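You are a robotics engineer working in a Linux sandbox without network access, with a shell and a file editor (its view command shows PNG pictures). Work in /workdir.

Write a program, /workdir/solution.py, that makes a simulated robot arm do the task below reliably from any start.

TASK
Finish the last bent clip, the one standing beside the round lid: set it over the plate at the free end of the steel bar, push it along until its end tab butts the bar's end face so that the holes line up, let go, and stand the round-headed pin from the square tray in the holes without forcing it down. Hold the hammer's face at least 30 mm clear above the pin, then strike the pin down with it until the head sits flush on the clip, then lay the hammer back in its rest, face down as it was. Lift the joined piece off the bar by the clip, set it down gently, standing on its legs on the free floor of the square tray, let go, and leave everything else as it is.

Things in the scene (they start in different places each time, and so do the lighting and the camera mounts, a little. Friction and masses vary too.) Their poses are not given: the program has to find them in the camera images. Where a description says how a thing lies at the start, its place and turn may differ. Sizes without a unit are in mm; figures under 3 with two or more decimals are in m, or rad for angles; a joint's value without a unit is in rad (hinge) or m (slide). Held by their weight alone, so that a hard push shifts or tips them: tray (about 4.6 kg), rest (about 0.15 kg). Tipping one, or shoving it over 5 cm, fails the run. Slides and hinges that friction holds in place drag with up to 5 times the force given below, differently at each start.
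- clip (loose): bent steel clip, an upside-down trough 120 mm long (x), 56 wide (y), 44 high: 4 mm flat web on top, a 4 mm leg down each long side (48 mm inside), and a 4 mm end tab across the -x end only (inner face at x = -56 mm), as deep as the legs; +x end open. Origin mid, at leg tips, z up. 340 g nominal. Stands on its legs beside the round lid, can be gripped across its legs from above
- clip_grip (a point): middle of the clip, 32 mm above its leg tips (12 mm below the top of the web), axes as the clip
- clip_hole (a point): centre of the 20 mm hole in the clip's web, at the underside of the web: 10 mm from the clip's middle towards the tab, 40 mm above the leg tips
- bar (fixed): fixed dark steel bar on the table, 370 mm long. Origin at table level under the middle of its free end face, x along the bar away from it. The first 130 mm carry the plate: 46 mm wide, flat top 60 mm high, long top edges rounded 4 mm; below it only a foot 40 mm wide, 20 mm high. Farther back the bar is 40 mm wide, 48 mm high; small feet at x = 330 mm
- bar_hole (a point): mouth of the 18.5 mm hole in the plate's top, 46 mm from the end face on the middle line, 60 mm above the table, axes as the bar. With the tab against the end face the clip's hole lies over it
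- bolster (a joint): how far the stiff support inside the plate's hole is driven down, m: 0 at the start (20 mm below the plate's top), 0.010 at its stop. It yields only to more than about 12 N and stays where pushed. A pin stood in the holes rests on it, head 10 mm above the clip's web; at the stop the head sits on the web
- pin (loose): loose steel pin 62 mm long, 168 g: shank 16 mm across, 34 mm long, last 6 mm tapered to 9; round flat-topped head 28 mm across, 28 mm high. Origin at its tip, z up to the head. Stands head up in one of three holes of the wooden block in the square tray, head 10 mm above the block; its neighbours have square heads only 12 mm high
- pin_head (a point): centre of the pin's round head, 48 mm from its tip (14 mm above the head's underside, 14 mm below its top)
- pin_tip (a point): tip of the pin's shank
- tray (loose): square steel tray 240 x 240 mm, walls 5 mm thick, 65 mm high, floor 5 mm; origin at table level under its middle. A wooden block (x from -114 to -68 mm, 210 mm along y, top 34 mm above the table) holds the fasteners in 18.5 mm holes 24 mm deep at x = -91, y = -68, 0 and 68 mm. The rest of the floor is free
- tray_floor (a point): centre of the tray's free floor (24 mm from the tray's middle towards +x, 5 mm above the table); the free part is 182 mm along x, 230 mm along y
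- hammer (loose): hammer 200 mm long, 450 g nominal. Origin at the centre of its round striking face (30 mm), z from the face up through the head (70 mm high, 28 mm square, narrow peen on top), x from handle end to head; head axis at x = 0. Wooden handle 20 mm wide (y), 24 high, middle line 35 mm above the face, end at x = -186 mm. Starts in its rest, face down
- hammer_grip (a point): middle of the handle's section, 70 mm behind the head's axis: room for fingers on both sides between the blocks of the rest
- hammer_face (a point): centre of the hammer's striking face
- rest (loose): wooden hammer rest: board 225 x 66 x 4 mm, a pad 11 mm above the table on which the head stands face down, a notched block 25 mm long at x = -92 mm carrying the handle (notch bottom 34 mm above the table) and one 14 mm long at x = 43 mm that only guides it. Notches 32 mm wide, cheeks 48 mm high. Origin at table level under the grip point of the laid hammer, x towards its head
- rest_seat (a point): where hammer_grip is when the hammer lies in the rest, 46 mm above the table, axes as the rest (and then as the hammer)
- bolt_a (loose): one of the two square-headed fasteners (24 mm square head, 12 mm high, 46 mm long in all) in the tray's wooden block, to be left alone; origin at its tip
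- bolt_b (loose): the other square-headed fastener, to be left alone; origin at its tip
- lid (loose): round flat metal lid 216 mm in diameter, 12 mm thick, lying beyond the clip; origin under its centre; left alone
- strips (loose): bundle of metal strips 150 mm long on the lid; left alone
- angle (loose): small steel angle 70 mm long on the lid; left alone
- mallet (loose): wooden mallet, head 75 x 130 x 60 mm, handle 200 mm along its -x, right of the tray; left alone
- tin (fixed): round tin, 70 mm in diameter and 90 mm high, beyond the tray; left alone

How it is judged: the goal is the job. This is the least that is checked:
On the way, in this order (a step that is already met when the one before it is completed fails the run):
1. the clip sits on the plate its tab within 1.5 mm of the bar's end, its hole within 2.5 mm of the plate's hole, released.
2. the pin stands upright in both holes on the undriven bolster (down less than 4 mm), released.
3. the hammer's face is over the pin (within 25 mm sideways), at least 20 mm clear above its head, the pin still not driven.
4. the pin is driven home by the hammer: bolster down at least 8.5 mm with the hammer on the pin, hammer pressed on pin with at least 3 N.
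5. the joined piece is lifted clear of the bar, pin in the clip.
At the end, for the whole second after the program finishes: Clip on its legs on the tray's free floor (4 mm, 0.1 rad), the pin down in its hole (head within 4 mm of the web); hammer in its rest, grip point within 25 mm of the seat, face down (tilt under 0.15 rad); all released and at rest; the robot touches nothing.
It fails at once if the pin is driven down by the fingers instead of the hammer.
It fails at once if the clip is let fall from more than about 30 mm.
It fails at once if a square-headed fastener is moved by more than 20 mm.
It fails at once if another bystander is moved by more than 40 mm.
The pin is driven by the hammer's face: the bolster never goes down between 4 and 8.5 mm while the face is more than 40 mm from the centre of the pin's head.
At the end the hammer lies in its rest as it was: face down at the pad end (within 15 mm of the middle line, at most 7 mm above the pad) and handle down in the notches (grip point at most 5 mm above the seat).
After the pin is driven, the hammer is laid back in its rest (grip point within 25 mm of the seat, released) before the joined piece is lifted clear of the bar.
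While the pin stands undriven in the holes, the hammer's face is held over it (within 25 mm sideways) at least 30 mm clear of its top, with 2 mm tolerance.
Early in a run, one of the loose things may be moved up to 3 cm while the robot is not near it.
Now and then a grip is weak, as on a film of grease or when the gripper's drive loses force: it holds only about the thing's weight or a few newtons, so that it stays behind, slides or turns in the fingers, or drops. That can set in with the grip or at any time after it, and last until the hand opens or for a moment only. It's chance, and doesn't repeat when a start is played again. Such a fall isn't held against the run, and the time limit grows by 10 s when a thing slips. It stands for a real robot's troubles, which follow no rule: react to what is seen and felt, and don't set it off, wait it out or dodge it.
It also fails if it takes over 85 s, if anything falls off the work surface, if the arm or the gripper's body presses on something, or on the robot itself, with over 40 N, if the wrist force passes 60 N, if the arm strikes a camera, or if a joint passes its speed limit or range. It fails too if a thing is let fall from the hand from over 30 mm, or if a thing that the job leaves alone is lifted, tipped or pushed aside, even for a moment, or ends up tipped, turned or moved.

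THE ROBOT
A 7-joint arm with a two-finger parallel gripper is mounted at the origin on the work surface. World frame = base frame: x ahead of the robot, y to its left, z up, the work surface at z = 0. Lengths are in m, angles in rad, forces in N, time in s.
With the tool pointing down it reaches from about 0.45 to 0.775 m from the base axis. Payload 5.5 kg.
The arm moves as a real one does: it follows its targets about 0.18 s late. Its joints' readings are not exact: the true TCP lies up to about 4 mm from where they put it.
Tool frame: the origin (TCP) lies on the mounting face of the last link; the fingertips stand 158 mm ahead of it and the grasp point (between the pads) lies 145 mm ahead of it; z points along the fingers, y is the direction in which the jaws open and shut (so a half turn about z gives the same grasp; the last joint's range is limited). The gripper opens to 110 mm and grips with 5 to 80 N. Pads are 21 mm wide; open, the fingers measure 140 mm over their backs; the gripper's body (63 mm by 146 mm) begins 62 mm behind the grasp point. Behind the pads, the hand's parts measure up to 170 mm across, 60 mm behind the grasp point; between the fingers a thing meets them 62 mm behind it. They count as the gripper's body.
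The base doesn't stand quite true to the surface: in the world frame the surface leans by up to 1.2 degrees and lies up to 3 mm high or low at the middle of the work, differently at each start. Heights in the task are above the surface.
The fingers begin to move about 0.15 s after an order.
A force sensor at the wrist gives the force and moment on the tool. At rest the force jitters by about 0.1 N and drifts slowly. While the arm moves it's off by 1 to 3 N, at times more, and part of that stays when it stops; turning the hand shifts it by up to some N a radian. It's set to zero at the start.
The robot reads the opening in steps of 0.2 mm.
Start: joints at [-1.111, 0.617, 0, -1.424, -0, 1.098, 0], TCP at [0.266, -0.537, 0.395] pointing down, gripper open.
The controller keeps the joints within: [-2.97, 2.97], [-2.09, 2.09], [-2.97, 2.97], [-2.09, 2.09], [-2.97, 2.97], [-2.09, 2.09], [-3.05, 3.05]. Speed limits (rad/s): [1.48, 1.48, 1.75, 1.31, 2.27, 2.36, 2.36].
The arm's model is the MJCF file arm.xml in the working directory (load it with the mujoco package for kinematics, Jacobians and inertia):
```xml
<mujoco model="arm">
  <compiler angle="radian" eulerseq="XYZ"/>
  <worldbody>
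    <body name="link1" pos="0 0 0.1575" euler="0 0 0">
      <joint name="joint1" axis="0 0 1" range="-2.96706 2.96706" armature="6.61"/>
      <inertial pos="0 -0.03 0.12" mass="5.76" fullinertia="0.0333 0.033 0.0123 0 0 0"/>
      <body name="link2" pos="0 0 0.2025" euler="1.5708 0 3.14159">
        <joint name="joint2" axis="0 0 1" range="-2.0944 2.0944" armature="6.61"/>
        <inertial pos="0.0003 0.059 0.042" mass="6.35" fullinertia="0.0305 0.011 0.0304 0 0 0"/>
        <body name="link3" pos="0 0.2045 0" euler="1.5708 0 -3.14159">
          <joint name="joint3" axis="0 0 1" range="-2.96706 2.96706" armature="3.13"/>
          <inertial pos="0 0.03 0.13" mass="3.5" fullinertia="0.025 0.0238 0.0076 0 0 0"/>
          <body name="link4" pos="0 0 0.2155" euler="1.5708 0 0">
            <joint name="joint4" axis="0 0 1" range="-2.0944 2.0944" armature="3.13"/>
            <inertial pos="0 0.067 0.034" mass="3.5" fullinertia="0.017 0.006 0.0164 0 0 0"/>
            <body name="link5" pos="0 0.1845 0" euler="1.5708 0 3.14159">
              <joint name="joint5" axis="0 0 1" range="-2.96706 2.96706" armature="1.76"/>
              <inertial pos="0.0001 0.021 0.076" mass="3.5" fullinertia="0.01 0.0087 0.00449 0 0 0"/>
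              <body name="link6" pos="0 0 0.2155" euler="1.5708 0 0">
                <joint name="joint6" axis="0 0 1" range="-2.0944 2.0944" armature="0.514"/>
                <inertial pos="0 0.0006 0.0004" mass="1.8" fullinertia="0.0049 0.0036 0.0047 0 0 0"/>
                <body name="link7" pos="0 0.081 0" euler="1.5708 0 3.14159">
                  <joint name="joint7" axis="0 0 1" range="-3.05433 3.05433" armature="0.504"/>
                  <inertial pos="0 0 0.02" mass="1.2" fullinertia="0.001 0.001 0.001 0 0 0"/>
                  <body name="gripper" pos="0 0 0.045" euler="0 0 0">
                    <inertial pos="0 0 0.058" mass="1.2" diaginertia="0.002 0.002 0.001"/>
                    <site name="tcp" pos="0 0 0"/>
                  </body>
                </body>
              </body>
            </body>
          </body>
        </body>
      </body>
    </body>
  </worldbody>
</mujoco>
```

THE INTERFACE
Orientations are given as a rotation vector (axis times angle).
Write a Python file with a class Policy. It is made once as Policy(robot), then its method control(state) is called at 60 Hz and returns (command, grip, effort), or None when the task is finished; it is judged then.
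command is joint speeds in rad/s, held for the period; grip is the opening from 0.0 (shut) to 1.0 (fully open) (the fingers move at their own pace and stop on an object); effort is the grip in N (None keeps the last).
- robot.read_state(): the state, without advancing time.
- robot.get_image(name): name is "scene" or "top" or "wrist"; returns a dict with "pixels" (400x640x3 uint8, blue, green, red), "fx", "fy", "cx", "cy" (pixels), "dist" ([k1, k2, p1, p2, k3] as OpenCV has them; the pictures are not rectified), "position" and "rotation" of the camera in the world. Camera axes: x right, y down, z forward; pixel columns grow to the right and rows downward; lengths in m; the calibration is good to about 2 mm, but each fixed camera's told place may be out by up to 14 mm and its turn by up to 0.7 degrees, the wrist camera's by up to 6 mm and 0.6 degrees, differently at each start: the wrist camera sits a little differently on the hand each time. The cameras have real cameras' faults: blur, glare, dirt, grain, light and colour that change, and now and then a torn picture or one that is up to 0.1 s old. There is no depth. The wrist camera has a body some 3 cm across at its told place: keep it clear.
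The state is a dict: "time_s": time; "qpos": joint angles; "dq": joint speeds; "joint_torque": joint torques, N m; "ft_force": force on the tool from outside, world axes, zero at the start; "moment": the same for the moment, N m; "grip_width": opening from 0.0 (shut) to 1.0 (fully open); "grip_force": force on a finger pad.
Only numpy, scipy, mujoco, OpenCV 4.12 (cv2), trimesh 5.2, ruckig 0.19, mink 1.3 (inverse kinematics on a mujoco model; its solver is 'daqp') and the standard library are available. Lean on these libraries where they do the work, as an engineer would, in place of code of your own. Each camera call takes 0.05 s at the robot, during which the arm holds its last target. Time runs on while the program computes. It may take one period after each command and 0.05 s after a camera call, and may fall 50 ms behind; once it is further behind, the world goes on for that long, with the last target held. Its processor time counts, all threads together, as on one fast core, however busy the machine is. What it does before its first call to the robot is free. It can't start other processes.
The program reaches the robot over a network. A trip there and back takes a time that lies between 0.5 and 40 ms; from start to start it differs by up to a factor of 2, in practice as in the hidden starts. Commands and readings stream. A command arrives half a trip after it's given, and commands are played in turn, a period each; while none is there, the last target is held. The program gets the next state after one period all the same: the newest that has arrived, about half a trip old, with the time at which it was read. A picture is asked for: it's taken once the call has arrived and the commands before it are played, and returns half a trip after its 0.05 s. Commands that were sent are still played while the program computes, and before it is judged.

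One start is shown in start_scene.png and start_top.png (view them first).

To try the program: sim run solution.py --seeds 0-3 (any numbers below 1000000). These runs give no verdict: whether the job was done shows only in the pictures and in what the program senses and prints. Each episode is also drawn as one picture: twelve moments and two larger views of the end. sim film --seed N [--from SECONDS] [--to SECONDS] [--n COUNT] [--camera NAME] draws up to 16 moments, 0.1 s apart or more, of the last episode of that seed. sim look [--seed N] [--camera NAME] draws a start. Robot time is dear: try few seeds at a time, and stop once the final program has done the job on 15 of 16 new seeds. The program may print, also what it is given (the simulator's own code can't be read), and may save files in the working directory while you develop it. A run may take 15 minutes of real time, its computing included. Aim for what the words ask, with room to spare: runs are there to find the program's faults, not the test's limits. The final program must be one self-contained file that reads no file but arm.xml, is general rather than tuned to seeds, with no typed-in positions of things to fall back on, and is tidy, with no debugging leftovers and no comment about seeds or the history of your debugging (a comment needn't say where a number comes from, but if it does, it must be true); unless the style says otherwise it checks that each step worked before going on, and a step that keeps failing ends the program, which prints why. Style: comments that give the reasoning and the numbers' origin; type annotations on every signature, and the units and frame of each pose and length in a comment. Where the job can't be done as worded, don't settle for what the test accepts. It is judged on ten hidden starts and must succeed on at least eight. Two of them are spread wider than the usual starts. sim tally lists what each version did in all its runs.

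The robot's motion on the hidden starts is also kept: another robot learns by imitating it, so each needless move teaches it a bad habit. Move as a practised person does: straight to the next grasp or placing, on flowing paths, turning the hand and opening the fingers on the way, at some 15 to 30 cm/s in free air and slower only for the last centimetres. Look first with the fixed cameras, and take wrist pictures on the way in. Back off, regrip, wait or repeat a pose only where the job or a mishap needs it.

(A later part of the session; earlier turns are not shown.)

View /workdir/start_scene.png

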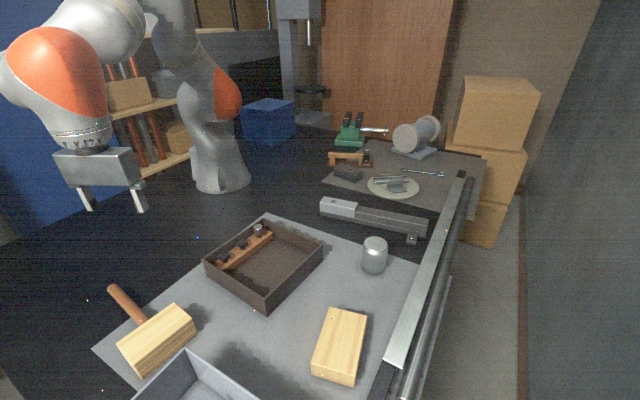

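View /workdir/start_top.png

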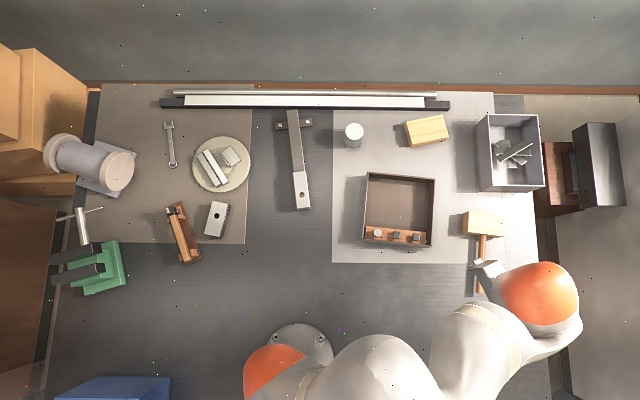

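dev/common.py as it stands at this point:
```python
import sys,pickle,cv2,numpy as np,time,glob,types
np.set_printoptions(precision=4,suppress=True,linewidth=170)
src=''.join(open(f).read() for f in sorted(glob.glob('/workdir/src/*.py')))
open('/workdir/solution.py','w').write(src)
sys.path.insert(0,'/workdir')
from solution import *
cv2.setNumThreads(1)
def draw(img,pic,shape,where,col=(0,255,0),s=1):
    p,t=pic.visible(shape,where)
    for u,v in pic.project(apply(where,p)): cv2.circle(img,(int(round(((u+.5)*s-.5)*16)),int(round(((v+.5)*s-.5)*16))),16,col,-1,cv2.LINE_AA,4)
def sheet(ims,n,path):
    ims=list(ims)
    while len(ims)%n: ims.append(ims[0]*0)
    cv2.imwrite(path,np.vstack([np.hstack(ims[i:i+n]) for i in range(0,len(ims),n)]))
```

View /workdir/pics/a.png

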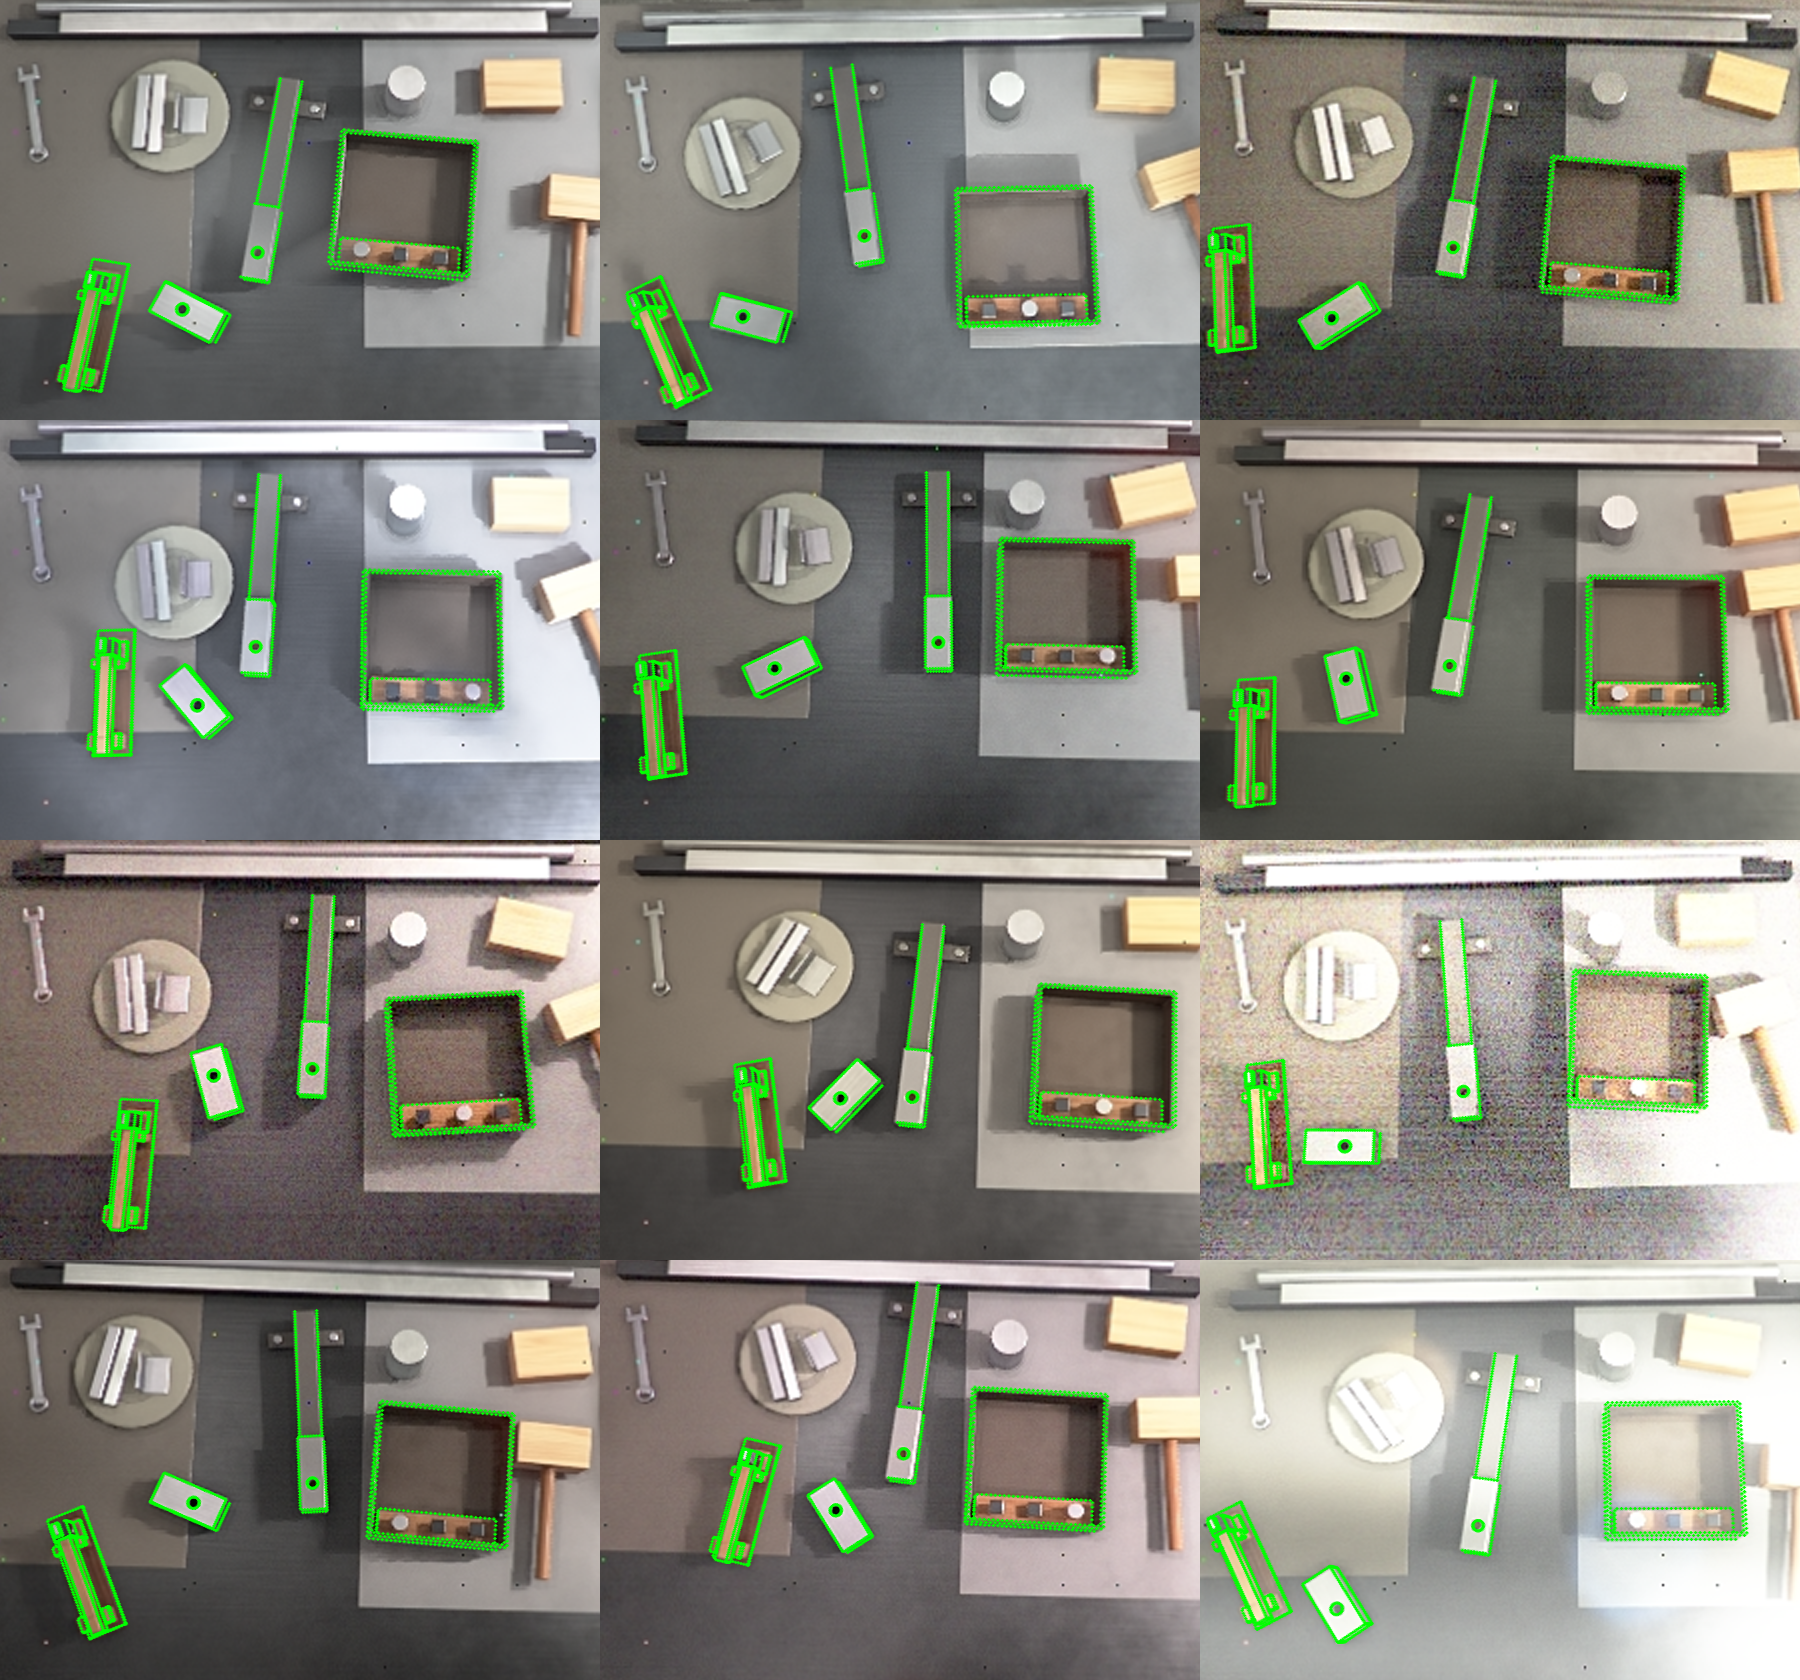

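```bash
cd /workdir; cat >> dev/common.py <<'E'
_m=mujoco.MjModel.from_xml_path('/workdir/arm.xml');_D=mujoco.MjData(_m)
def fkh(q):
    _D.qpos[:]=q;mujoco.mj_kinematics(_m,_D);T=np.eye(4);T[:3,3]=_D.site_xpos[0];T[:3,:3]=_D.site_xmat[0].reshape(3,3);return T@HAND_IN_TOOL
def fit_hand(pic,M,sh):
    g=inverse(M);best=None
    for z in (-.004,0,.004):
        sc,T=pic.search(sh,g,pose(z=z),grid(.008,.0007),np.zeros(1),slack=0,most=200)
        if best is None or sc.max()>best[0]: best=sc.max(),T[sc.argmax()]
    return best[0],pic.fit(sh,g@best[1],[.003]*3+[.006]*3)
E
cat > dev/t_hand.py <<'E'
from common import *
ims=[]
for k in range(12):
    d=pickle.load(open(f'data/c0_{k}.pkl','rb'))
    t=time.process_time();pic=Picture(d['wrist'],2);M=inverse(fkh(d['st']['qpos']))@pic.told
    sh=hand_shape(d['st']['grip_width']*.11)
    sc,f=fit_hand(pic,M,sh)
    img=cv2.resize(pic.pixels,None,fx=2,fy=2,interpolation=cv2.INTER_CUBIC)
    draw(img,pic,sh,f.pose,s=2)
    print(k,round(sc,2),round(f.support,2),f.count,to_twist(inverse(f.pose)@inverse(M))*1e3,(inverse(f.pose)[:3,3]-M[:3,3])*1e3,round(time.process_time()-t,3)); ims.append(np.hstack([img[440:760,280:580],img[440:760,950:1250]]))
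sheet(ims,3,'pics/a.png')
E
export OMP_NUM_THREADS=1; python dev/t_hand.py
```

View /workdir/pics/a.png

```text
0 0.65 0.77 88 [ 3.5235  1.4752 -4.7094  2.007  -0.4741  5.52  ] [ 3.374   1.5827 -4.6458] 0.022
1 0.6 0.72 80 [ 3.0048 -5.0845 -0.8055 -1.6504  0.1342 -3.8783] [ 3.0848 -5.1306 -0.8411] 0.023
2 0.65 0.9 86 [ 4.9124 -0.2344  0.3448  2.7855  0.2585  2.6392] [ 4.9016 -0.4098  0.3733] 0.015
3 0.56 0.74 62 [-5.5825 -0.835  -0.5633 -0.5059 -0.5327 -1.5477] [-5.6234 -0.8722 -0.5371] 0.015
4 0.69 0.85 78 [ 0.2106 -0.9022 -2.8854 -0.671   0.0782 -1.5125] [ 0.245  -0.9168 -2.9014] 0.015
5 0.69 0.83 64 [-0.7166 -1.0174  4.2102 -1.4297 -0.5927 -3.7282] [-0.7294 -1.081   4.2252] 0.017
6 0.57 0.79 80 [ 0.7069  0.738  -4.7455  0.0844 -0.4804 -1.9434] [ 0.6788  0.6018 -4.7131] 0.015
7 0.69 0.9 78 [ 0.5984 -2.77   -1.8866 -1.0274 -0.5118 -4.2044] [ 0.6032 -2.9145 -1.8702] 0.019
8 0.56 0.79 78 [ 0.5518  1.4958 -1.8752  0.3884  0.0639  0.3415] [ 0.5542  1.4696 -1.873 ] 0.02
9 0.63 0.65 80 [ 0.7273 -2.1789 -4.7531  1.0735 -0.0995  1.7011] [ 0.6871 -2.2023 -4.7291] 0.015
10 0.7 0.88 78 [ 3.8976 -4.9056  2.6103 -2.0929  0.0588 -3.6364] [ 3.9644 -4.8811  2.5722] 0.015
11 0.59 0.81 86 [ 5.1449  0.7409  1.6162  2.2318 -0.0269  1.5681] [5.116  0.5649 1.6543] 0.015
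```

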